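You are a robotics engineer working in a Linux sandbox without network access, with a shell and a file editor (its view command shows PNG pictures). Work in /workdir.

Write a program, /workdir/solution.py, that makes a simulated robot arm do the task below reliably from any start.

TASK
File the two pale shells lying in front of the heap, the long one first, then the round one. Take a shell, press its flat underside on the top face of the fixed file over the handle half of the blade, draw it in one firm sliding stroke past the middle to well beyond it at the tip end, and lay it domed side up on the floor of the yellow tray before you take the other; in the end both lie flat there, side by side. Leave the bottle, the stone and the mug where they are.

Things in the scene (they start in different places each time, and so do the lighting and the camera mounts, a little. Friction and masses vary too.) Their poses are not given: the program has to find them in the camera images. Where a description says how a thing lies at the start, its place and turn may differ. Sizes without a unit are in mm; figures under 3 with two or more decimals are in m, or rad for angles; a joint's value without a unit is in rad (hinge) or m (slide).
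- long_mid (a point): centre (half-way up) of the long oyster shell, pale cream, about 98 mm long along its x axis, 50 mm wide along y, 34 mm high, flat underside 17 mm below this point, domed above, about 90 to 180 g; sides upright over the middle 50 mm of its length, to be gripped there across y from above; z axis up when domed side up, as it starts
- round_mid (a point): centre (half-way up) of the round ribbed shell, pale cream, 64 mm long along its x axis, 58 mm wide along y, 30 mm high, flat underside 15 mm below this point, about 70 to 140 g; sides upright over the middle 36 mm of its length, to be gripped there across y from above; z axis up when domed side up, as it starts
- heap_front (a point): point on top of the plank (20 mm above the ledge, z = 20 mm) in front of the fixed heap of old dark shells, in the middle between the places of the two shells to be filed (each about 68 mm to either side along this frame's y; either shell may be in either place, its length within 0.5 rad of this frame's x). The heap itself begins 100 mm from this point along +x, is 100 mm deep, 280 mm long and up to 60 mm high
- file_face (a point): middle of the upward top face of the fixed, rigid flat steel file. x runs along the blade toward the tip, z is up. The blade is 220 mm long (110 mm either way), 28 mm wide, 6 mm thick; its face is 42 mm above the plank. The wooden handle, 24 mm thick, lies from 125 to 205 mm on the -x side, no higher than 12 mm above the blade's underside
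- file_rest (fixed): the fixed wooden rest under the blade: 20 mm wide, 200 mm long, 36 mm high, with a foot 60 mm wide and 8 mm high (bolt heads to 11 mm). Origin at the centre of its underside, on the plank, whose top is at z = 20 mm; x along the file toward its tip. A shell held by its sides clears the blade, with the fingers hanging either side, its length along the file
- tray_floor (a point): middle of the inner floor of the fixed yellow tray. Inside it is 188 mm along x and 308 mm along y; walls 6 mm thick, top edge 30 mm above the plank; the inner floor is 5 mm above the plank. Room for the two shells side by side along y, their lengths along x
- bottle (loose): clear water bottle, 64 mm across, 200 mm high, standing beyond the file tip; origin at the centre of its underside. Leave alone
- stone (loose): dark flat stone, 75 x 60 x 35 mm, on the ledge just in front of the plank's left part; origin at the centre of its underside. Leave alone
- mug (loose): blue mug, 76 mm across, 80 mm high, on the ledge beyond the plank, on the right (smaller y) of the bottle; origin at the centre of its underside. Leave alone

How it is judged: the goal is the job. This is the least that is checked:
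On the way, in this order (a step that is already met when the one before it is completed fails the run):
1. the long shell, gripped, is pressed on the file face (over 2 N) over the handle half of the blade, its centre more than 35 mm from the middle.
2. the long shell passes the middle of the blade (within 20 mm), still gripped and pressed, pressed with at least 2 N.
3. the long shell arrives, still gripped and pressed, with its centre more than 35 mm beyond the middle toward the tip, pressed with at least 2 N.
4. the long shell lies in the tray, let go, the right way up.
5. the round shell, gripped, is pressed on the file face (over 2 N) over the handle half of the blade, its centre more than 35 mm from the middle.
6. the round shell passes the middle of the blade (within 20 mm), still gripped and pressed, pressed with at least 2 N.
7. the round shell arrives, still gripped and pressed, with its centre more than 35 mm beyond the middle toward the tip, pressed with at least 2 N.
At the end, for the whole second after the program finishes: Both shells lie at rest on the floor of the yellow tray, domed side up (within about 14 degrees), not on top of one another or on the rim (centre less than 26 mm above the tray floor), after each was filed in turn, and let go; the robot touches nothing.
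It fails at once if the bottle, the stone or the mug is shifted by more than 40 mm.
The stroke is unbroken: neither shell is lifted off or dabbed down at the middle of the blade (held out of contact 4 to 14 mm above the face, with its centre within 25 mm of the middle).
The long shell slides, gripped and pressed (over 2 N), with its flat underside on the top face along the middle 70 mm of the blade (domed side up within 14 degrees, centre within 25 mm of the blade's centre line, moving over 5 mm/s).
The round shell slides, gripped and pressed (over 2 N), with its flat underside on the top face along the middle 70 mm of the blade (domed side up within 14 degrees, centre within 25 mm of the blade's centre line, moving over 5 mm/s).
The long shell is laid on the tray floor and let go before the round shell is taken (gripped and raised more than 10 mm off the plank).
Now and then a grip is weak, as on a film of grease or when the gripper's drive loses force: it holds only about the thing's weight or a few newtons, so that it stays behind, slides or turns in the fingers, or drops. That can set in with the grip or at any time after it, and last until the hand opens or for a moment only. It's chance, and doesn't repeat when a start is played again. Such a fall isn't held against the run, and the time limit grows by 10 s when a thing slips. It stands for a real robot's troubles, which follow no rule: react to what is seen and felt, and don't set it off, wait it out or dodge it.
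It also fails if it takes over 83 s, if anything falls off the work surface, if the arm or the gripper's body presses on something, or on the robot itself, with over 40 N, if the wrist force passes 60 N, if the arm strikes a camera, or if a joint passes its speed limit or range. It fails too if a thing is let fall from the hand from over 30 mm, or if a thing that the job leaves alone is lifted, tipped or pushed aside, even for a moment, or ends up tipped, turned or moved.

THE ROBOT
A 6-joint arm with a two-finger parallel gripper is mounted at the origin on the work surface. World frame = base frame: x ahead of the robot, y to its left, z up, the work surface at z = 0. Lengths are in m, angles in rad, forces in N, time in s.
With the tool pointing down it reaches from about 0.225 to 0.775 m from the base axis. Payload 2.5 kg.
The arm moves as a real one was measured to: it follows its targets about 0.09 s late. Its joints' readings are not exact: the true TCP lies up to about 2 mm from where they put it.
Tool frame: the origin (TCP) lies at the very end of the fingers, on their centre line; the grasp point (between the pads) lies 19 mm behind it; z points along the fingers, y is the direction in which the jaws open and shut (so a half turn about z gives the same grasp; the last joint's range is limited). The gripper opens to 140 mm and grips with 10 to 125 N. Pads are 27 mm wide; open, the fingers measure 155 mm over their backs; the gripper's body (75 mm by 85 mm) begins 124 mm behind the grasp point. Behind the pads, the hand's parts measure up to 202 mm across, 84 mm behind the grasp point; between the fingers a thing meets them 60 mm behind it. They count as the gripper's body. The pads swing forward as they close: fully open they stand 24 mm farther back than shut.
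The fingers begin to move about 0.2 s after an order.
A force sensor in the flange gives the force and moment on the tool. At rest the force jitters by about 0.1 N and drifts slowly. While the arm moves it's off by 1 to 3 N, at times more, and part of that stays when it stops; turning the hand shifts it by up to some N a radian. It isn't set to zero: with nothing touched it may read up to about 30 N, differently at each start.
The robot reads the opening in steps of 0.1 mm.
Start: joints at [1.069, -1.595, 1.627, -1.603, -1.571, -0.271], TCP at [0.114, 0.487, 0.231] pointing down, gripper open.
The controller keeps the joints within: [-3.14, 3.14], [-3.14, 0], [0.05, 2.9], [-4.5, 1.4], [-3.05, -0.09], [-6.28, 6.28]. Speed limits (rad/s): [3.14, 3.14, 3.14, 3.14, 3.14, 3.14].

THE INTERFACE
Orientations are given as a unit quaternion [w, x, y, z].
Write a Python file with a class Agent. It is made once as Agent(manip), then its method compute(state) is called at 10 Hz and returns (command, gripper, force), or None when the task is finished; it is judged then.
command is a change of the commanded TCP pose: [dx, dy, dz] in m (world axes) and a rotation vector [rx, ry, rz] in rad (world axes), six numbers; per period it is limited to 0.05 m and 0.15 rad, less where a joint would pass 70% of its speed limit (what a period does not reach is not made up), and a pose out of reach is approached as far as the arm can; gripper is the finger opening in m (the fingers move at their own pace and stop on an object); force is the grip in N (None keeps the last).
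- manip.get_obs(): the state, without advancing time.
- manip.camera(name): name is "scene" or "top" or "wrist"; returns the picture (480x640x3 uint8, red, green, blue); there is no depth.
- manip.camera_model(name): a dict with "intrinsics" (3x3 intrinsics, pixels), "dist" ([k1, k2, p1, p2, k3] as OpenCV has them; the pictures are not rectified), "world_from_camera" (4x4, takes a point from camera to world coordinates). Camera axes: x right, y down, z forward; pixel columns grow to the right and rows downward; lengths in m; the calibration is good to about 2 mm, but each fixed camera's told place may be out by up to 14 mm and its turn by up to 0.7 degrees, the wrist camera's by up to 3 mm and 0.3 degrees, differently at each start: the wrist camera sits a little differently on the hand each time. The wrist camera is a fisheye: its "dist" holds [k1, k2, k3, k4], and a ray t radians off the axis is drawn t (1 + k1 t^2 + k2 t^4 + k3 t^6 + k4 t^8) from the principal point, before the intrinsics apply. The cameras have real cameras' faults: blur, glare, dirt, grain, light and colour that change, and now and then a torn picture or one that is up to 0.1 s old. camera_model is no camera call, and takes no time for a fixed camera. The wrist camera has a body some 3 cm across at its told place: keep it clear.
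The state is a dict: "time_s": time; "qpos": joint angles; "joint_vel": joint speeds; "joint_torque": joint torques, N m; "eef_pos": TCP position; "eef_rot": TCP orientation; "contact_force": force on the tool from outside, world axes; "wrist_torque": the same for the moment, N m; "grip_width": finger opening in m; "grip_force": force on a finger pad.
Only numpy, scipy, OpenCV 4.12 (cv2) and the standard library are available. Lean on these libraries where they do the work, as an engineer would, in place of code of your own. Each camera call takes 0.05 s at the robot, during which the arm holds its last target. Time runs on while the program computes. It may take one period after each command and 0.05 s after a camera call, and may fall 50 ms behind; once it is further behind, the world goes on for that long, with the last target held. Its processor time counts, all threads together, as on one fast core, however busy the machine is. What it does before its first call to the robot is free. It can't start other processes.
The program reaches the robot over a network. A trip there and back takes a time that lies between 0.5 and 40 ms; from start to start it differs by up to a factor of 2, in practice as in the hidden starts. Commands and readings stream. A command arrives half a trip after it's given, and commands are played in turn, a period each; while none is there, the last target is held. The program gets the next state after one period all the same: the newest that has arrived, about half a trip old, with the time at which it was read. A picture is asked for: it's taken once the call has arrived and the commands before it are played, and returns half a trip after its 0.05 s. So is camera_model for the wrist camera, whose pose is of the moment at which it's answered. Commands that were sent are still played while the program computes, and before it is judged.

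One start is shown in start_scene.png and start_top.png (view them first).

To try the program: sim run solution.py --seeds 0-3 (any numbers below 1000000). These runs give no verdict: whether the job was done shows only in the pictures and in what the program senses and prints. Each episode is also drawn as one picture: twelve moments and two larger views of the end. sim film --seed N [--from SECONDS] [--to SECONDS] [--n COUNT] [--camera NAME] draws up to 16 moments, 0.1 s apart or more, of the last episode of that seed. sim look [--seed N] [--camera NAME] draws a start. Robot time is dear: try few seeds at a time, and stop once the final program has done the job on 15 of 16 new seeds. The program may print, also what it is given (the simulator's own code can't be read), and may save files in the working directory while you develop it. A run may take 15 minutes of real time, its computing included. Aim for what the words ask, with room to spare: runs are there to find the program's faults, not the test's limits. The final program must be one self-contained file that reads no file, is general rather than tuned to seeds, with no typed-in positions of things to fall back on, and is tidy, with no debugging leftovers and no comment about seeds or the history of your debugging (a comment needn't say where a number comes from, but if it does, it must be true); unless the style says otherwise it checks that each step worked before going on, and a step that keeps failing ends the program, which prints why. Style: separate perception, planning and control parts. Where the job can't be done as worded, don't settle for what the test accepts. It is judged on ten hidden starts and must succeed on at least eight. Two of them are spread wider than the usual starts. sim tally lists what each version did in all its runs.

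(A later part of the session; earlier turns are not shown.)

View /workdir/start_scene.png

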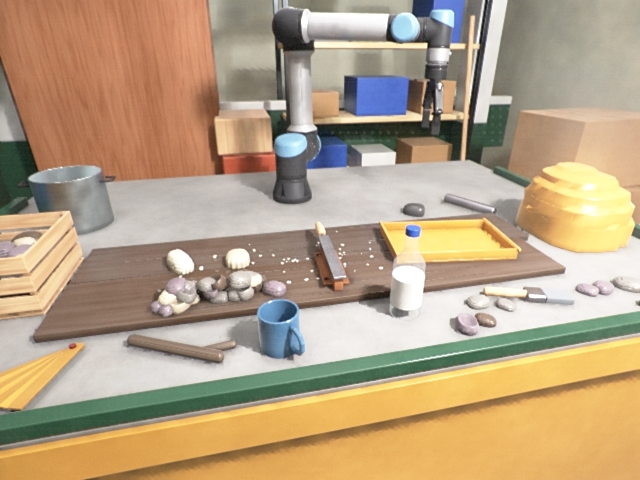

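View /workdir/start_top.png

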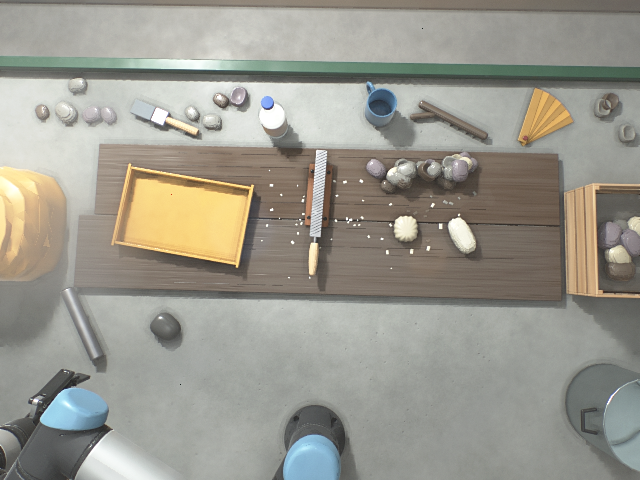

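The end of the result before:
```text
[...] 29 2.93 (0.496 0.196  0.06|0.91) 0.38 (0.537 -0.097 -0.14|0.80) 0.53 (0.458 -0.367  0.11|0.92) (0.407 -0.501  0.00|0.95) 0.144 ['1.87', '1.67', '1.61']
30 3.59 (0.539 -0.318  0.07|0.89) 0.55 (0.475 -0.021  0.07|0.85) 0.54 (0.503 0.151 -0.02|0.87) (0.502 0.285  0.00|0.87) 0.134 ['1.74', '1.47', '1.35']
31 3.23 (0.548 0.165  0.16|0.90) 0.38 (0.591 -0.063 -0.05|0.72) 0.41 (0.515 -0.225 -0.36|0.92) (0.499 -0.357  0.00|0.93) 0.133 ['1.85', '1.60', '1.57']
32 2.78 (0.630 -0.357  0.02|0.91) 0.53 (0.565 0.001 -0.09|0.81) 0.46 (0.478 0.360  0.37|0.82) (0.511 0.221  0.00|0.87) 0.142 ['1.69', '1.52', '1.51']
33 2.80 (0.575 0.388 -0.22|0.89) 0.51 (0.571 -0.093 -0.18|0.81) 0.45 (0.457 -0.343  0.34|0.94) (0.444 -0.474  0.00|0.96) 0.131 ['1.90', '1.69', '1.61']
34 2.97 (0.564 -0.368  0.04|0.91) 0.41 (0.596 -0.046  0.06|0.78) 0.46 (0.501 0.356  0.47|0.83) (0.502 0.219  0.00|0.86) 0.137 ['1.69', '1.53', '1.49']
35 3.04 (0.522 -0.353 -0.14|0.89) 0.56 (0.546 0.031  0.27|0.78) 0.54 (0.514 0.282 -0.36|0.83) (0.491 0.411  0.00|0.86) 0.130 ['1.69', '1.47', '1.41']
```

```bash
cd /workdir; cat per.py > probe2.py; cat >> probe2.py <<'E'
import pickle,time
np.set_printoptions(precision=4,suppress=True,linewidth=200)
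def down(yaw): return Rotation.from_euler('z',yaw)*Rotation.from_euler('x',np.pi)
class Agent:
    def __init__(s,m):
        s.m=m; s.g=s.run(); s.log=[]; s.views=[]; s.w=0.14; s.f=40; s.tag=''
    def compute(s,st):
        s.st=st
        if not s.log:
            s.p=st['eef_pos'].copy(); s.R=Rotation.from_quat(st['eef_rot'],scalar_first=True)
        s.log.append(dict(st,cmd=s.p.copy(),tag=s.tag))
        c=next(s.g,None)
        if c is None:
            pickle.dump((s.log,s.views),open('d/p2_%d.pkl'%int(time.time()),'wb')); return None
        return c,s.w,s.f
    def step(s,p,R=None):
        R=s.R if R is None else R
        c=np.r_[p-s.p,(R*s.R.inv()).as_rotvec()]; s.p=np.array(p);s.R=R
        return c
    def move(s,p,yaw,v=0.3):
        p=np.array(p);p0=s.p.copy();R0=s.R;rv=(down(yaw)*R0.inv()).as_rotvec()
        n=int(np.ceil(15*max(np.linalg.norm(p-p0)/v,np.linalg.norm(rv)/1.2,0.25)))
        for k in range(1,n+1):
            a=k/n;a=a*a*(3-2*a)
            yield s.step(p0+a*(p-p0),Rotation.from_rotvec(a*rv)*R0)
    def wait(s,n):
        for _ in range(n): yield np.zeros(6)
    def look(s,n,tag):
        im=s.m.camera(n);cm=s.m.camera_model(n);s.views.append((tag,im,cm,s.st));return View(im,cm)
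    def run(s):
        tr,bl,pr=survey(s.look('top','top'));tr,bl,lo,ro=tr[0],bl[0],pr[0][1],pr[0][2]
        print(tr,bl,lo,ro,s.st['time_s'])
        yield from s.move([*tr.xy,0.2],tr.yaw,0.4);yield from s.wait(3);v=s.look('wrist','tray')
        tr=match(v,TRAY,RIM_Z,tr.xy,0.035,tr.yaw+np.arange(-.08,.081,.04),0.003)[0];print(tr)
        yield from s.move([*bl.xy,0.16],bl.yaw,0.4);yield from s.wait(3);v=s.look('wrist','file')
        bl=match(v,BLADE,FILE_Z,bl.xy,0.035,bl.yaw+np.arange(-.08,.081,.02),0.002)[0];print(bl)
        yield from s.move([*ro.xy,0.11],0,0.4);yield from s.wait(3);v=s.look('wrist','round')
        yield from s.move([*ro.xy,0.07],0,0.4);yield from s.wait(3);v=s.look('wrist','round2')
        yield from s.move([*lo.xy,0.11],lo.yaw,0.4);yield from s.wait(3);v=s.look('wrist','long')
        lo=match(v,LONG_TOP,PLANK_Z+0.015,lo.xy,0.035,lo.yaw+np.arange(-.3,.31,.06),0.002)[0];print(lo)
        s.w=0.085;s.tag='descend'
        yield from s.move([*lo.xy,0.09],lo.yaw);yield from s.wait(4)
        yield from s.move([*lo.xy,0.024],lo.yaw,0.1);yield from s.wait(3);s.look('wrist','pre')
        s.w=0;s.tag='close';yield from s.wait(14);s.look('wrist','gripped');s.tag='lift'
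        yield from s.move([*lo.xy,0.09],lo.yaw,0.15);yield from s.wait(4);s.look('wrist','lifted');s.tag='carry'
        yield from s.move([*bl.at(-0.06),0.09],bl.yaw,0.2)
        yield from s.move([*bl.at(-0.06),0.072],bl.yaw,0.1);yield from s.wait(5);s.look('wrist','above');s.tag='touch'
        f0=np.mean([l['contact_force'] for l in s.log[-3:]],0)
        for k in range(40):
            if s.st['contact_force'][2]-f0[2]>4: break
            yield s.step(s.p-[0,0,0.0004])
        s.tag='hold';yield from s.wait(8);s.look('wrist','pressed');s.tag='stroke'
        for k in range(30):
            f=s.st['contact_force'][2]-f0[2]
            yield s.step(np.r_[bl.at(-0.06+0.004*(k+1)),s.p[2]+np.clip((f-10)*0.00001,-0.0003,0.0003)])
        yield from s.wait(4);s.look('wrist','end');s.tag='up'
        yield from s.move([*s.p[:2],0.09],bl.yaw,0.1);yield from s.wait(3);s.tag='totray'
        yield from s.move([*tr.at(0,0.06),0.09],tr.yaw,0.2)
        yield from s.move([*tr.at(0,0.06),0.034],tr.yaw,0.1);yield from s.wait(4);s.tag='touch2'
        f0=np.mean([l['contact_force'] for l in s.log[-2:]],0)
        for k in range(20):
            if s.st['contact_force'][2]-f0[2]>3: break
            yield s.step(s.p-[0,0,0.001])
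        yield from s.wait(3);s.tag='open';s.w=0.085;yield from s.wait(10)
        yield from s.move([*s.p[:2],0.12],tr.yaw,0.2);yield from s.wait(3);s.look('wrist','placed')
E
sim run probe2.py --seeds 0; python3 -c "
import pickle,glob,numpy as np,cv2
np.set_printoptions(precision=2,suppress=True,linewidth=200)
log,views=pickle.load(open(sorted(glob.glob('d/p2*'))[-1],'rb'))
f0=log[0]['contact_force'];t0=log[0]['wrist_torque']
for l in log:
  if l['tag']:print('%.2f'%l['time_s'],l['tag'],l['cmd']*1e3,(l['eef_pos']-l['cmd'])*1e3,l['contact_force']-f0,l['wrist_torque']-t0,'%.1f %.1f'%(l['grip_width']*1e3,l['grip_force']))
im=[v[1][...,::-1] for v in views[1:]];print([v[0] for v in views])
cv2.imwrite('m.png',np.vstack([np.hstack(im[i:i+3]) for i in range(0,12,3)]))
"
```

View /workdir/m.png

```text
seed 0: ran (30.69 s, 2.52 s of it while the program computed)
  peaks (forces smoothed over 0.04 s; joint_speed as a share of its limit): {'wrist_N': 20.87, 'joint_speed': 0.35}
  printed:
    Pose(xy=array([0.533 , 0.3004]), yaw=-0.20995067119598412, score=0.8571147322654724) Pose(xy=array([0.5548, 0.0582]), yaw=-0.29835133552551285, score=0.7946722507476807) Pose(xy=array([ 0.4754, -0.1081]), yaw=0.33180381655693025, score=0.9089693427085876) Pose(xy=array([ 0.4908, -0.2475]), yaw=0.0, score=0.916461169719696) 0.0
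    Pose(xy=array([0.5168, 0.298 ]), yaw=-0.1956506431102755, score=0.6432000994682312)
    Pose(xy=array([0.5426, 0.0576]), yaw=-0.2909707224369051, score=0.8717639446258545)
    Pose(xy=array([ 0.466 , -0.1136]), yaw=0.3444233623147008, score=0.8883516192436218)
seed 0 drawn, picture: /workdir/pics/film_2_0.png
1 run
9.93 descend [ 473.95 -108.92  106.88] [1.35 0.66 2.76] [ 4.63 -4.15  0.3 ] [-0.21 -0.04  0.01] 140.0 0.0
10.03 descend [ 470.69 -110.81  100.  ] [3.2  1.72 6.57] [ 3.95 -2.45 -0.82] [-0.17 -0.03  0.01] 140.0 0.0
10.12 descend [ 467.44 -112.7    93.12] [3.47 1.94 7.21] [ 5.34 -2.3  -0.82] [-0.17 -0.05 -0.  ] 124.0 0.0
10.22 descend [ 465.96 -113.56   90.  ] [1.79 1.13 3.89] [ 3.36 -3.49 -1.01] [-0.25  0.02 -0.  ] 98.9 0.0
10.32 descend [ 465.96 -113.56   90.  ] [0.21 0.2  0.58] [ 4.4  -3.55  0.05] [-0.21  0.    0.01] 85.0 0.0
10.43 descend [ 465.96 -113.56   90.  ] [-0.03  0.03  0.01] [ 4.54 -3.42  0.3 ] [-0.18 -0.01  0.  ] 85.0 0.0
10.53 descend [ 465.96 -113.56   90.  ] [-0.01  0.   -0.  ] [ 4.27 -3.26  0.14] [-0.18 -0.    0.01] 85.0 0.0
10.62 descend [ 465.96 -113.56   90.  ] [-0.    0.01  0.  ] [ 4.17 -3.19  0.37] [-0.18 -0.01  0.01] 85.0 0.0
10.72 descend [ 465.96 -113.56   88.15] [ 0.05 -0.03  1.64] [ 4.23 -3.49  0.77] [-0.18 -0.02  0.01] 85.0 0.0
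10.82 descend [ 465.96 -113.56   83.14] [ 0.11 -0.06  4.74] [ 4.   -4.1   0.97] [-0.19 -0.01  0.02] 85.0 0.0
10.93 descend [ 465.96 -113.56   75.74] [ 0.12 -0.05  7.35] [ 4.21 -4.04 -0.42] [-0.2  -0.01  0.01] 85.0 0.0
11.03 descend [ 465.96 -113.56   66.77] [ 0.11 -0.06  9.14] [ 4.46 -4.19  0.66] [-0.21 -0.01  0.02] 85.0 0.0
11.12 descend [ 465.96 -113.56   57.  ] [ 0.09 -0.04 10.11] [ 3.67 -3.96  0.24] [-0.2  -0.02  0.01] 85.0 0.0
11.22 descend [ 465.96 -113.56   47.23] [ 0.06 -0.03 10.25] [ 4.24 -3.27  0.03] [-0.19 -0.    0.01] 85.0 0.0
11.32 descend [ 465.96 -113.56   38.26] [ 0.03 -0.    9.55] [ 2.99 -4.18 -0.71] [-0.21  0.    0.01] 85.0 0.0
11.43 descend [ 465.96 -113.56   30.86] [-0.02  0.02  8.01] [ 4.63 -4.55 -1.81] [-0.21 -0.02  0.  ] 85.0 0.0
11.53 descend [ 465.96 -113.56   25.85] [-0.07  0.04  5.64] [ 4.04 -3.32 -0.67] [-0.17 -0.01  0.  ] 85.0 0.0
11.62 descend [ 465.96 -113.56   24.  ] [-0.04  0.02  2.57] [ 3.76 -3.62  0.25] [-0.19 -0.    0.01] 85.0 0.0
11.72 descend [ 465.96 -113.56   24.  ] [-0.11  0.06  0.3 ] [ 4.84 -3.72 -0.02] [-0.19 -0.03  0.  ] 85.0 0.0
11.82 descend [ 465.96 -113.56   24.  ] [-0.04  0.03 -0.02] [ 4.9  -3.59  0.18] [-0.2  -0.04  0.  ] 85.0 0.0
11.93 descend [ 465.96 -113.56   24.  ] [-0.01  0.01 -0.01] [ 4.64 -3.67 -0.01] [-0.2  -0.03  0.  ] 85.0 0.0
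12.13 close [ 465.96 -113.56   24.  ] [-0.01  0.01  0.  ] [ 4.79 -3.63 -0.34] [-0.2  -0.04 -0.  ] 85.0 0.0
12.23 close [ 465.96 -113.56   24.  ] [-0.    0.01 -0.  ] [ 4.98 -3.42 -0.17] [-0.2  -0.04  0.01] 85.0 0.0
12.33 close [ 465.96 -113.56   24.  ] [-0.  0.  0.] [ 5.08 -3.4  -0.1 ] [-0.2  -0.04  0.  ] 68.9 0.0
12.43 close [ 465.96 -113.56   24.  ] [ 0.32 -0.16  0.35] [ 5.87 -2.18  0.06] [ 0.06 -0.19  0.  ] 48.6 40.7
12.53 close [ 465.96 -113.56   24.  ] [ 0.29 -0.14  0.3 ] [ 5.47 -3.4   3.77] [-0.13 -0.07  0.01] 48.6 41.2
12.63 close [ 465.96 -113.56   24.  ] [ 0.28 -0.14  0.3 ] [ 5.39 -3.45  3.96] [-0.15 -0.07 -0.  ] 48.6 41.2
12.73 close [ 465.96 -113.56   24.  ] [ 0.29 -0.14  0.3 ] [ 5.24 -3.47  3.57] [-0.13 -0.07  0.01] 48.6 41.2
12.83 close [ 465.96 -113.56   24.  ] [ 0.28 -0.14  0.29] [ 5.52 -3.57  3.75] [-0.13 -0.08  0.  ] 48.6 41.2
12.93 close [ 465.96 -113.56   24.  ] [ 0.29 -0.14  0.31] [ 5.28 -3.36  3.63] [-0.14 -0.07 -0.  ] 48.6 41.2
13.03 close [ 465.96 -113.56   24.  ] [ 0.29 -0.13  0.3 ] [ 5.46 -3.49  3.72] [-0.13 -0.08 -0.  ] 48.6 41.2
13.13 close [ 465.96 -113.56   24.  ] [ 0.29 -0.14  0.3 ] [ 5.37 -3.44  3.89] [-0.13 -0.08  0.01] 48.6 41.2
13.23 close [ 465.96 -113.56   24.  ] [ 0.29 -0.13  0.3 ] [ 5.54 -3.47  3.63] [-0.13 -0.08  0.  ] 48.6 41.2
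13.33 close [ 465.96 -113.56   24.  ] [ 0.29 -0.13  0.31] [ 5.35 -3.48  3.55] [-0.14 -0.08  0.01] 48.6 41.2
13.43 close [ 465.96 -113.56   24.  ] [ 0.29 -0.14  0.3 ] [ 5.23 -3.46  3.8 ] [-0.14 -0.08  0.01] 48.6 41.2
13.64 lift [ 465.96 -113.56   27.66] [-0.02  0.01 -3.1 ] [ 4.51 -4.13 -3.41] [-0.22  0.    0.01] 48.6 40.6
13.74 lift [ 465.96 -113.56   37.08] [-0.32  0.17 -9.05] [ 4.42 -3.43 -2.97] [-0.21 -0.02  0.  ] 48.6 40.6
13.84 lift [ 465.96 -113.56   49.98] [ -0.27   0.15 -13.12] [ 3.49 -3.91 -2.35] [-0.2   0.    0.01] 48.6 40.6
13.94 lift [ 465.96 -113.56   64.02] [ -0.15   0.08 -14.72] [ 2.48 -3.25 -2.61] [-0.2   0.02  0.02] 48.6 40.6
14.04 lift [ 465.96 -113.56   76.92] [ -0.02   0.02 -13.87] [ 3.92 -2.78 -1.68] [-0.19 -0.02  0.01] 48.6 40.6
14.14 lift [ 465.96 -113.56   86.34] [  0.07  -0.02 -10.59] [ 4.43 -2.51 -2.02] [-0.19 -0.02  0.  ] 48.6 40.6
14.24 lift [ 465.96 -113.56   90.  ] [ 0.13 -0.06 -4.9 ] [ 3.99 -3.68 -1.  ] [-0.22 -0.01  0.01] 48.6 40.6
14.34 lift [ 465.96 -113.56   90.  ] [ 0.09 -0.04 -0.68] [ 4.16 -3.77 -1.53] [-0.21 -0.02  0.02] 48.6 40.6
14.44 lift [ 465.96 -113.56   90.  ] [-0.04  0.03 -0.1 ] [ 4.48 -3.78 -2.27] [-0.22 -0.02  0.01] 48.6 40.6
14.54 lift [ 465.96 -113.56   90.  ] [-0.09  0.06 -0.11] [ 4.28 -3.98 -2.11] [-0.21 -0.01  0.01] 48.6 40.6
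14.64 lift [ 465.96 -113.56   90.  ] [-0.11  0.06 -0.13] [ 4.23 -4.14 -2.35] [-0.21 -0.    0.01] 48.6 40.6
14.85 carry [ 466.2  -111.15   90.  ] [-0.31 -1.99 -0.14] [ 4.1  -4.45 -2.35] [-0.29 -0.    0.01] 48.6 40.6
14.95 carry [ 466.89 -104.4    90.  ] [-0.74 -6.24 -0.14] [ 3.82 -4.46 -2.22] [-0.32 -0.    0.01] 48.6 40.6
15.05 carry [467.95 -93.96  90.  ] [ -1.13 -10.22  -0.15] [ 3.67 -5.63 -0.78] [-0.34  0.02  0.01] 48.6 40.7
15.15 carry [469.31 -80.51  90.  ] [ -1.44 -13.52  -0.14] [ 3.18 -4.16 -2.21] [-0.32  0.02  0.01] 48.6 40.7
15.25 carry [470.92 -64.71  90.  ] [ -1.67 -16.11  -0.13] [ 4.74 -4.27 -2.26] [-0.31  0.01  0.02] 48.6 40.7
15.35 carry [472.69 -47.24  90.  ] [ -1.84 -17.98  -0.13] [ 4.83 -5.82 -2.89] [-0.28  0.03  0.01] 49.0 29.4
15.45 carry [474.57 -28.76  90.  ] [ -1.94 -19.16  -0.12] [ 5.07 -3.64 -1.46] [-0.21  0.07  0.02] 48.1 47.9
15.55 carry [476.48  -9.95  90.  ] [ -1.98 -19.64  -0.12] [ 4.28 -6.7  -2.75] [-0.28  0.02  0.02] 48.1 47.9
15.65 carry [478.35   8.53  90.  ] [ -1.96 -19.42  -0.12] [ 5.63 -7.44 -2.51] [-0.27  0.05  0.02] 48.1 47.9
15.75 carry [480.13  26.    90.  ] [ -1.87 -18.48  -0.11] [ 5.96 -6.45 -2.13] [-0.25  0.04  0.02] 48.1 47.9
15.85 carry [481.73  41.8   90.  ] [ -1.73 -16.85  -0.11] [ 4.79 -5.96 -2.06] [-0.24  0.07  0.03] 48.1 47.9
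15.95 carry [483.1   55.25  90.  ] [ -1.52 -14.5   -0.11] [ 4.63 -6.11 -1.93] [-0.24  0.06  0.03] 48.1 47.9
16.05 carry [484.16  65.69  90.  ] [ -1.24 -11.46  -0.12] [ 4.31 -7.28 -1.77] [-0.22  0.07  0.03] 48.1 47.9
16.15 carry [484.84  72.45  90.  ] [-0.9  -7.72 -0.13] [ 5.27 -6.78 -3.  ] [-0.22  0.06  0.04] 48.1 47.9
16.25 carry [485.09  74.85  90.  ] [-0.46 -3.27 -0.13] [ 4.75 -7.42 -1.33] [-0.19  0.06  0.04] 48.1 47.9
16.35 carry [485.09  74.85  87.19] [-0.1  -0.41  2.35] [ 3.71 -7.56 -0.9 ] [-0.25  0.08  0.04] 48.1 47.9
16.45 carry [485.09  74.85  81.  ] [-0.02  0.03  5.76] [ 4.56 -7.65 -1.34] [-0.3   0.05  0.03] 48.1 47.9
16.55 carry [485.09  74.85  74.81] [-0.05  0.02  6.36] [ 4.45 -6.58 -1.63] [-0.29  0.06  0.03] 48.1 47.9
16.65 carry [485.09  74.85  72.  ] [-0.21  0.03  3.38] [ 4.3  -6.9  -2.35] [-0.28  0.09  0.05] 48.1 47.9
16.75 carry [485.09  74.85  72.  ] [-0.25  0.03  0.33] [ 4.06 -6.82 -2.4 ] [-0.3   0.09  0.04] 48.1 47.9
16.85 carry [485.09  74.85  72.  ] [-0.19  0.03 -0.15] [ 4.58 -7.06 -2.06] [-0.31  0.07  0.03] 48.1 47.9
16.95 carry [485.09  74.85  72.  ] [-0.13  0.03 -0.14] [ 4.83 -7.52 -2.11] [-0.32  0.06  0.04] 48.1 47.9
17.05 carry [485.09  74.85  72.  ] [-0.13  0.02 -0.13] [ 4.79 -7.56 -2.1 ] [-0.32  0.07  0.04] 48.1 47.9
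17.15 carry [485.09  74.85  72.  ] [-0.12  0.02 -0.13] [ 4.49 -7.7  -2.19] [-0.31  0.07  0.04] 48.1 47.9
17.36 touch [485.09  74.85  71.6 ] [-0.11  0.02  0.22] [ 4.59 -7.67 -2.08] [-0.32  0.06  0.04] 48.1 47.9
17.46 touch [485.09  74.85  71.2 ] [-0.12  0.02  0.29] [ 4.45 -7.89 -2.26] [-0.34  0.08  0.03] 48.1 47.9
17.56 touch [485.09  74.85  70.8 ] [-0.12  0.02  0.29] [ 4.1  -8.2  -2.84] [-0.34  0.08  0.04] 48.1 47.9
17.66 touch [485.09  74.85  70.4 ] [-0.13  0.02  0.29] [ 3.87 -7.88 -2.76] [-0.34  0.09  0.04] 48.1 47.9
17.76 touch [485.09  74.85  70.  ] [-0.04  0.01  0.37] [ 3.3  -7.33  0.24] [-0.33  0.14  0.04] 48.1 48.2
17.86 touch [485.09  74.85  69.6 ] [ 0.16 -0.02  0.6 ] [ 3.13 -6.67  2.98] [-0.33  0.2   0.04] 48.1 48.5
17.96 hold [485.09  74.85  69.6 ] [ 0.34 -0.04  0.47] [ 2.97 -6.95  5.63] [-0.35  0.23  0.02] 48.1 48.7
18.06 hold [485.09  74.85  69.6 ] [ 0.38 -0.03  0.47] [ 3.1  -7.06  5.62] [-0.35  0.24  0.03] 48.1 48.7
18.16 hold [485.09  74.85  69.6 ] [ 0.37 -0.04  0.47] [ 3.06 -6.98  5.91] [-0.35  0.23  0.03] 48.1 48.7
18.26 hold [485.09  74.85  69.6 ] [ 0.38 -0.04  0.47] [ 3.12 -7.02  5.92] [-0.35  0.23  0.03] 48.1 48.7
18.36 hold [485.09  74.85  69.6 ] [ 0.38 -0.04  0.47] [ 3.04 -6.87  5.84] [-0.35  0.25  0.02] 48.1 48.7
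18.46 hold [485.09  74.85  69.6 ] [ 0.38 -0.04  0.46] [ 3.   -6.97  5.72] [-0.34  0.22  0.03] 48.1 48.7
18.56 hold [485.09  74.85  69.6 ] [ 0.38 -0.04  0.46] [ 2.88 -7.07  5.77] [-0.35  0.24  0.02] 48.1 48.7
18.66 hold [485.09  74.85  69.6 ] [ 0.38 -0.04  0.46] [ 3.23 -7.    5.44] [-0.34  0.24  0.03] 48.1 48.7
18.87 stroke [488.92  73.7   69.58] [-2.95  0.94  0.49] [ 2.71 -6.83  5.79] [-0.3   0.32  0.04] 48.1 48.7
18.97 stroke [492.75  72.55  69.56] [-3.62  1.18  0.46] [ 3.24 -6.87  5.2 ] [-0.31  0.2   0.04] 48.1 48.7
19.07 stroke [496.58  71.4   69.53] [-3.65  1.18  0.49] [ 2.69 -7.31  5.46] [-0.32  0.21  0.03] 48.1 48.7
19.17 stroke [500.41  70.26  69.5 ] [-3.63  1.18  0.51] [ 2.87 -6.3   6.12] [-0.28  0.23  0.04] 48.1 48.7
19.27 stroke [504.24  69.11  69.49] [-3.62  1.18  0.52] [ 2.44 -6.64  5.72] [-0.29  0.22  0.02] 48.1 48.7
19.37 stroke [508.08  67.96  69.47] [-3.63  1.17  0.53] [ 2.17 -7.41  5.05] [-0.32  0.26  0.04] 48.1 48.7
19.47 stroke [511.91  66.81  69.44] [-3.62  1.18  0.55] [ 2.72 -6.59  6.39] [-0.28  0.22  0.02] 48.1 48.7
19.57 stroke [515.74  65.67  69.42] [-3.6   1.18  0.55] [ 3.65 -6.59  6.8 ] [-0.27  0.2   0.02] 48.1 48.7
19.67 stroke [519.57  64.52  69.41] [-3.58  1.18  0.57] [ 2.52 -5.93  6.64] [-0.27  0.25  0.03] 48.1 48.8
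19.77 stroke [523.4   63.37  69.4 ] [-3.58  1.17  0.58] [ 2.95 -6.76  6.89] [-0.28  0.25  0.04] 48.1 48.8
19.87 stroke [527.24  62.22  69.39] [-3.58  1.18  0.59] [ 2.27 -7.32  6.12] [-0.29  0.27  0.04] 48.1 48.8
19.97 stroke [531.07  61.08  69.37] [-3.57  1.18  0.6 ] [ 2.72 -6.98  7.44] [-0.28  0.26  0.04] 48.1 48.8
20.07 stroke [534.9   59.93  69.37] [-3.55  1.17  0.64] [ 3.41 -6.17  6.73] [-0.27  0.26  0.04] 48.1 48.8
20.17 stroke [538.73  58.78  69.36] [-3.53  1.16  0.68] [ 2.82 -7.02  7.97] [-0.28  0.27  0.03] 48.1 48.9
20.27 stroke [542.56  57.63  69.36] [-3.51  1.17  0.69] [ 2.84 -7.23  7.45] [-0.3   0.27  0.02] 48.1 48.9
20.37 stroke [546.4   56.49  69.35] [-3.51  1.18  0.7 ] [ 2.18 -7.83  8.37] [-0.31  0.28  0.03] 48.1 48.9
20.47 stroke [550.23  55.34  69.36] [-3.51  1.17  0.69] [ 3.17 -6.77  7.66] [-0.28  0.24  0.03] 48.1 48.9
20.57 stroke [554.06  54.19  69.36] [-3.51  1.18  0.71] [ 2.92 -6.45  7.7 ] [-0.27  0.27  0.03] 48.1 48.9
20.67 stroke [557.89  53.04  69.36] [-3.51  1.17  0.71] [ 3.19 -6.34  7.07] [-0.28  0.26  0.05] 48.1 48.9
20.77 stroke [561.72  51.9   69.35] [-3.51  1.17  0.73] [ 2.02 -6.22  8.01] [-0.26  0.28  0.04] 48.1 48.9
20.87 stroke [565.55  50.75  69.35] [-3.5   1.17  0.73] [ 2.67 -6.82  7.83] [-0.29  0.29  0.03] 48.1 48.9
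20.97 stroke [569.39  49.6   69.35] [-3.5   1.16  0.74] [ 3.02 -6.91  7.62] [-0.29  0.29  0.04] 48.1 48.9
21.07 stroke [573.22  48.45  69.35] [-3.5   1.16  0.74] [ 2.84 -7.09  8.3 ] [-0.29  0.27  0.02] 48.1 48.9
21.17 stroke [577.05  47.31  69.35] [-3.5   1.16  0.75] [ 2.89 -6.39  8.56] [-0.26  0.28  0.04] 48.1 48.9
21.27 stroke [580.88  46.16  69.36] [-3.5   1.17  0.76] [ 3.22 -6.36  8.2 ] [-0.28  0.26  0.03] 48.1 48.9
21.37 stroke [584.71  45.01  69.36] [-3.5   1.17  0.75] [ 2.5  -6.39  8.73] [-0.28  0.27  0.04] 48.1 48.9
21.47 stroke [588.55  43.86  69.37] [-3.5   1.17  0.76] [ 2.27 -6.7   7.15] [-0.28  0.3   0.04] 48.1 48.9
21.57 stroke [592.38  42.72  69.36] [-3.5   1.17  0.77] [ 3.12 -6.09  6.8 ] [-0.29  0.28  0.03] 48.1 48.9
21.67 stroke [596.21  41.57  69.35] [-3.5   1.16  0.78] [ 2.95 -5.93  6.9 ] [-0.27  0.28  0.03] 48.1 48.9
21.77 stroke [600.04  40.42  69.34] [-3.51  1.16  0.79] [ 3.35 -5.39  8.59] [-0.26  0.26  0.04] 48.1 48.9
21.87 stroke [600.04  40.42  69.34] [-0.14  0.14  0.8 ] [ 3.39 -6.91  9.17] [-0.31  0.19  0.03] 48.1 48.9
21.97 stroke [600.04  40.42  69.34] [ 0.52 -0.06  0.8 ] [ 2.53 -6.7   9.05] [-0.3   0.3   0.04] 48.1 48.9
22.07 stroke [600.04  40.42  69.34] [ 0.54 -0.08  0.82] [ 2.78 -6.8   8.85] [-0.33  0.28  0.03] 48.1 48.9
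22.17 stroke [600.04  40.42  69.34] [ 0.54 -0.07  0.82] [ 2.48 -6.85  8.58] [-0.33  0.26  0.03] 48.1 48.9
22.38 up [600.04  40.42  72.57] [ 0.46 -0.06 -2.12] [ 5.04 -6.8   1.69] [-0.42 -0.28  0.04] 48.1 48.3
22.48 up [600.04  40.42  79.67] [-0.27  0.04 -6.93] [ 4.5  -7.26 -3.01] [-0.3   0.09  0.04] 48.1 48.0
22.57 up [600.04  40.42  86.77] [-0.18  0.03 -7.66] [ 4.15 -7.04 -1.63] [-0.3   0.05  0.03] 48.1 48.0
22.68 up [600.04  40.42  90.  ] [-0.    0.01 -4.18] [ 4.39 -7.88 -1.9 ] [-0.32  0.07  0.03] 48.1 48.0
22.77 up [600.04  40.42  90.  ] [ 0.04  0.01 -0.64] [ 4.88 -7.17 -1.63] [-0.3   0.06  0.05] 48.1 48.0
22.88 up [600.04  40.42  90.  ] [-0.06  0.02 -0.12] [ 4.65 -6.14 -1.79] [-0.28  0.06  0.04] 48.1 48.0
22.98 up [600.04  40.42  90.  ] [-0.11  0.03 -0.15] [ 4.91 -6.43 -1.8 ] [-0.29  0.07  0.04] 48.1 48.0
23.07 totray [599.71  41.9   90.  ] [ 0.16 -1.21 -0.17] [ 4.93 -7.53 -1.51] [-0.35  0.05  0.02] 48.1 48.0
23.18 totray [598.74  46.17  90.  ] [ 0.78 -3.98 -0.18] [ 3.87 -7.2  -2.7 ] [-0.38  0.07  0.03] 48.1 48.0
23.27 totray [597.2  53.   90. ] [ 1.4  -6.71 -0.18] [ 4.34 -7.71 -2.54] [-0.39  0.06  0.04] 48.1 48.0
23.38 totray [595.13  62.13  90.  ] [ 1.98 -9.18 -0.18] [ 4.64 -7.61 -1.68] [-0.38  0.06  0.05] 48.1 48.0
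23.48 totray [592.59  73.33  90.  ] [  2.48 -11.38  -0.19] [ 4.82 -8.05 -2.09] [-0.37  0.05  0.03] 48.1 48.0
23.57 totray [589.65  86.35  90.  ] [  2.94 -13.32  -0.18] [ 5.59 -8.3  -2.26] [-0.39  0.05  0.03] 48.1 48.0
23.68 totray [586.34 100.95  90.  ] [  3.34 -15.02  -0.17] [ 2.21 -7.5  -1.79] [-0.35  0.08  0.05] 48.1 48.0
23.77 totray [582.74 116.88  90.  ] [  3.68 -16.46  -0.17] [ 4.65 -6.86 -0.85] [-0.36  0.06  0.04] 48.1 48.0
23.88 totray [578.88 133.91  90.  ] [  3.96 -17.65  -0.17] [ 4.76 -7.56 -1.2 ] [-0.34  0.06  0.04] 48.1 48.0
23.98 totray [574.84 151.79  90.  ] [  4.18 -18.59  -0.17] [ 5.25 -8.64 -2.04] [-0.34  0.07  0.04] 48.1 48.0
24.07 totray [570.65 170.28  90.  ] [  4.34 -19.26  -0.16] [ 4.46 -6.15 -4.08] [-0.33  0.06  0.02] 48.1 48.0
24.18 totray [566.39 189.13  90.  ] [  4.44 -19.68  -0.15] [ 4.67 -7.66 -1.52] [-0.33  0.05  0.04] 48.1 48.0
24.27 totray [562.09 208.11  90.  ] [  4.49 -19.86  -0.16] [ 5.41 -7.51 -1.28] [-0.32  0.04  0.02] 48.1 48.0
24.38 totray [557.83 226.96  90.  ] [  4.47 -19.78  -0.15] [ 4.14 -6.41 -1.48] [-0.3   0.05  0.02] 48.1 48.0
24.48 totray [553.64 245.45  90.  ] [  4.39 -19.44  -0.15] [ 3.88 -7.25 -1.59] [-0.29  0.06  0.04] 48.1 48.0
24.57 totray [549.6  263.33  90.  ] [  4.25 -18.86  -0.15] [ 5.75 -7.15 -1.75] [-0.29  0.04  0.01] 48.1 48.0
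24.68 totray [545.74 280.36  90.  ] [  4.04 -18.02  -0.16] [ 3.67 -6.28 -1.51] [-0.27  0.09  0.03] 48.1 48.0
24.77 totray [542.14 296.3   90.  ] [  3.78 -16.91  -0.16] [ 4.19 -6.85 -1.76] [-0.26  0.05  0.03] 48.1 48.0
24.88 totray [538.83 310.9   90.  ] [  3.46 -15.56  -0.17] [ 3.82 -6.08 -1.69] [-0.27  0.08  0.04] 48.1 48.0
24.98 totray [535.88 323.92  90.  ] [  3.08 -13.95  -0.18] [ 4.57 -7.15 -2.31] [-0.26  0.05  0.03] 48.1 48.0
25.07 totray [533.35 335.11  90.  ] [  2.64 -12.08  -0.17] [ 5.04 -6.16 -2.46] [-0.23  0.07  0.04] 48.1 48.0
25.18 totray [531.28 344.25  90.  ] [ 2.14 -9.95 -0.17] [ 3.96 -7.28 -2.14] [-0.26  0.08  0.03] 48.1 48.0
25.27 totray [529.74 351.07  90.  ] [ 1.6  -7.58 -0.18] [ 4.7  -6.92 -1.23] [-0.23  0.07  0.02] 48.1 48.0
25.38 totray [528.77 355.34  90.  ] [ 0.98 -4.95 -0.19] [ 4.88 -7.   -1.48] [-0.24  0.05  0.02] 48.1 48.0
25.48 totray [528.44 356.82  90.  ] [ 0.31 -2.06 -0.2 ] [ 4.59 -6.31 -1.95] [-0.21  0.08  0.04] 48.1 48.0
25.57 totray [528.44 356.82  88.08] [-0.03 -0.24  1.51] [ 4.7  -6.95 -1.38] [-0.27  0.05  0.03] 48.1 48.0
25.68 totray [528.44 356.82  82.93] [-0.01  0.02  4.71] [ 4.54 -6.73 -0.7 ] [-0.28  0.04  0.02] 48.1 48.0
25.77 totray [528.44 356.82  75.48] [-0.03  0.02  7.27] [ 4.23 -6.24 -0.4 ] [-0.28  0.04  0.03] 48.1 48.0
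25.88 totray [528.44 356.82  66.65] [-0.02  0.    8.9 ] [ 4.26 -6.85 -1.24] [-0.3   0.06  0.04] 48.1 48.0
25.98 totray [528.44 356.82  57.35] [-0.04 -0.02  9.52] [ 3.83 -6.43 -0.55] [-0.28  0.04  0.04] 48.1 48.0
26.07 totray [528.44 356.82  48.52] [-0.09 -0.03  9.16] [ 4.86 -7.   -1.46] [-0.28  0.04  0.03] 48.1 48.0
26.18 totray [528.44 356.82  41.07] [-0.14 -0.06  7.84] [ 4.49 -6.52 -2.38] [-0.28  0.06  0.03] 48.1 48.0
26.27 totray [528.44 356.82  35.92] [-0.2  -0.08  5.55] [ 4.07 -6.47 -2.51] [-0.29  0.06  0.04] 48.1 48.0
26.38 totray [528.44 356.82  34.  ] [-0.19 -0.08  2.37] [ 4.82 -7.67 -1.9 ] [-0.31  0.05  0.04] 48.1 48.0
26.48 totray [528.44 356.82  34.  ] [0.04 0.01 0.44] [ 2.96 -7.57  6.12] [-0.47  0.21  0.  ] 48.1 48.7
26.57 totray [528.44 356.82  34.  ] [0.26 0.1  0.46] [ 3.19 -7.33  5.18] [-0.48  0.19  0.01] 48.1 48.6
26.68 totray [528.44 356.82  34.  ] [0.28 0.11 0.47] [ 3.11 -7.35  4.85] [-0.49  0.2   0.01] 48.1 48.6
26.77 totray [528.44 356.82  34.  ] [0.27 0.1  0.46] [ 3.03 -7.2   4.72] [-0.48  0.19  0.01] 48.1 48.6
26.88 touch2 [528.44 356.82  33.  ] [0.31 0.13 1.38] [ 2.54 -7.34  6.6 ] [-0.48  0.26  0.02] 48.1 48.7
26.98 touch2 [528.44 356.82  32.  ] [0.64 0.29 2.06] [ 0.98 -7.19 14.91] [-0.71  0.59 -0.01] 48.2 49.5
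27.07 touch2 [528.44 356.82  32.  ] [1.06 0.43 1.95] [ 1.02 -7.34 20.53] [-0.96  0.84 -0.02] 48.2 50.0
27.18 touch2 [528.44 356.82  32.  ] [1.13 0.45 1.97] [ 1.12 -7.37 20.22] [-0.98  0.85 -0.02] 48.2 50.0
27.27 touch2 [528.44 356.82  32.  ] [1.12 0.45 1.96] [ 1.21 -7.35 20.19] [-0.96  0.83 -0.02] 48.2 50.0
27.38 open [528.44 356.82  32.  ] [1.13 0.45 1.96] [ 1.04 -7.33 20.08] [-0.97  0.83 -0.02] 48.2 50.0
27.48 open [528.44 356.82  32.  ] [1.12 0.46 1.96] [ 0.94 -7.16 20.  ] [-0.97  0.84 -0.02] 48.2 50.0
27.57 open [528.44 356.82  32.  ] [0.18 0.1  0.56] [ 4.21 -6.24 -0.13] [-0.3   0.09  0.04] 64.4 0.0
27.68 open [528.44 356.82  32.  ] [ 0.   -0.    0.05] [ 4.33 -6.18 -0.31] [-0.27  0.06  0.03] 84.6 0.0
27.77 open [528.44 356.82  32.  ] [-0.    0.01  0.02] [ 4.25 -6.48 -0.39] [-0.29  0.07  0.04] 85.0 0.0
27.88 open [528.44 356.82  32.  ] [0. 0. 0.] [ 4.26 -6.46 -0.19] [-0.29  0.06  0.04] 85.0 0.0
27.98 open [528.44 356.82  32.  ] [0.   0.01 0.01] [ 4.   -6.27 -0.43] [-0.28  0.06  0.04] 85.0 0.0
28.07 open [528.44 356.82  32.  ] [0.   0.   0.01] [ 4.24 -6.44  0.14] [-0.28  0.06  0.04] 85.0 0.0
28.18 open [528.44 356.82  32.  ] [-0.    0.01 -0.  ] [ 4.27 -6.55 -0.15] [-0.29  0.07  0.03] 85.0 0.0
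28.27 open [528.44 356.82  32.  ] [ 0.01 -0.    0.01] [ 4.33 -6.46 -0.29] [-0.28  0.06  0.04] 85.0 0.0
28.38 open [528.44 356.82  36.87] [-0.15 -0.06 -4.35] [ 4.94 -6.32 -0.8 ] [-0.28  0.07  0.03] 85.0 0.0
28.48 open [528.44 356.82  49.45] [ -0.26  -0.12 -12.01] [ 4.23 -7.71 -1.84] [-0.3   0.05  0.03] 85.0 0.0
28.57 open [528.44 356.82  66.64] [ -0.19  -0.08 -17.42] [ 5.86 -6.93 -2.12] [-0.3   0.04  0.03] 85.0 0.0
28.68 open [528.44 356.82  85.36] [ -0.03  -0.01 -19.5 ] [ 4.53 -7.01 -0.08] [-0.28  0.06  0.04] 85.0 0.0
28.77 open [528.44 356.82 102.55] [  0.11   0.06 -18.32] [ 3.56 -6.2  -0.39] [-0.28  0.05  0.05] 85.0 0.0
28.88 open [528.44 356.82 115.13] [  0.22   0.11 -13.9 ] [ 3.15 -7.58  0.44] [-0.28  0.06  0.03] 85.0 0.0
28.98 open [528.44 356.82 120.  ] [ 0.3   0.13 -6.26] [ 5.59 -5.72  0.91] [-0.29  0.05  0.04] 85.0 0.0
29.07 open [528.44 356.82 120.  ] [ 0.24  0.11 -0.66] [ 5.36 -6.92  0.33] [-0.3   0.04  0.03] 85.0 0.0
29.18 open [528.44 356.82 120.  ] [0.08 0.04 0.09] [ 4.68 -7.31 -0.28] [-0.3   0.06  0.03] 85.0 0.0
29.27 open [528.44 356.82 120.  ] [0.01 0.01 0.02] [ 4.75 -7.23 -0.54] [-0.32  0.05  0.03] 85.0 0.0
['top', 'tray', 'file', 'round', 'round2', 'long', 'pre', 'gripped', 'lifted', 'above', 'pressed', 'end', 'placed']
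```

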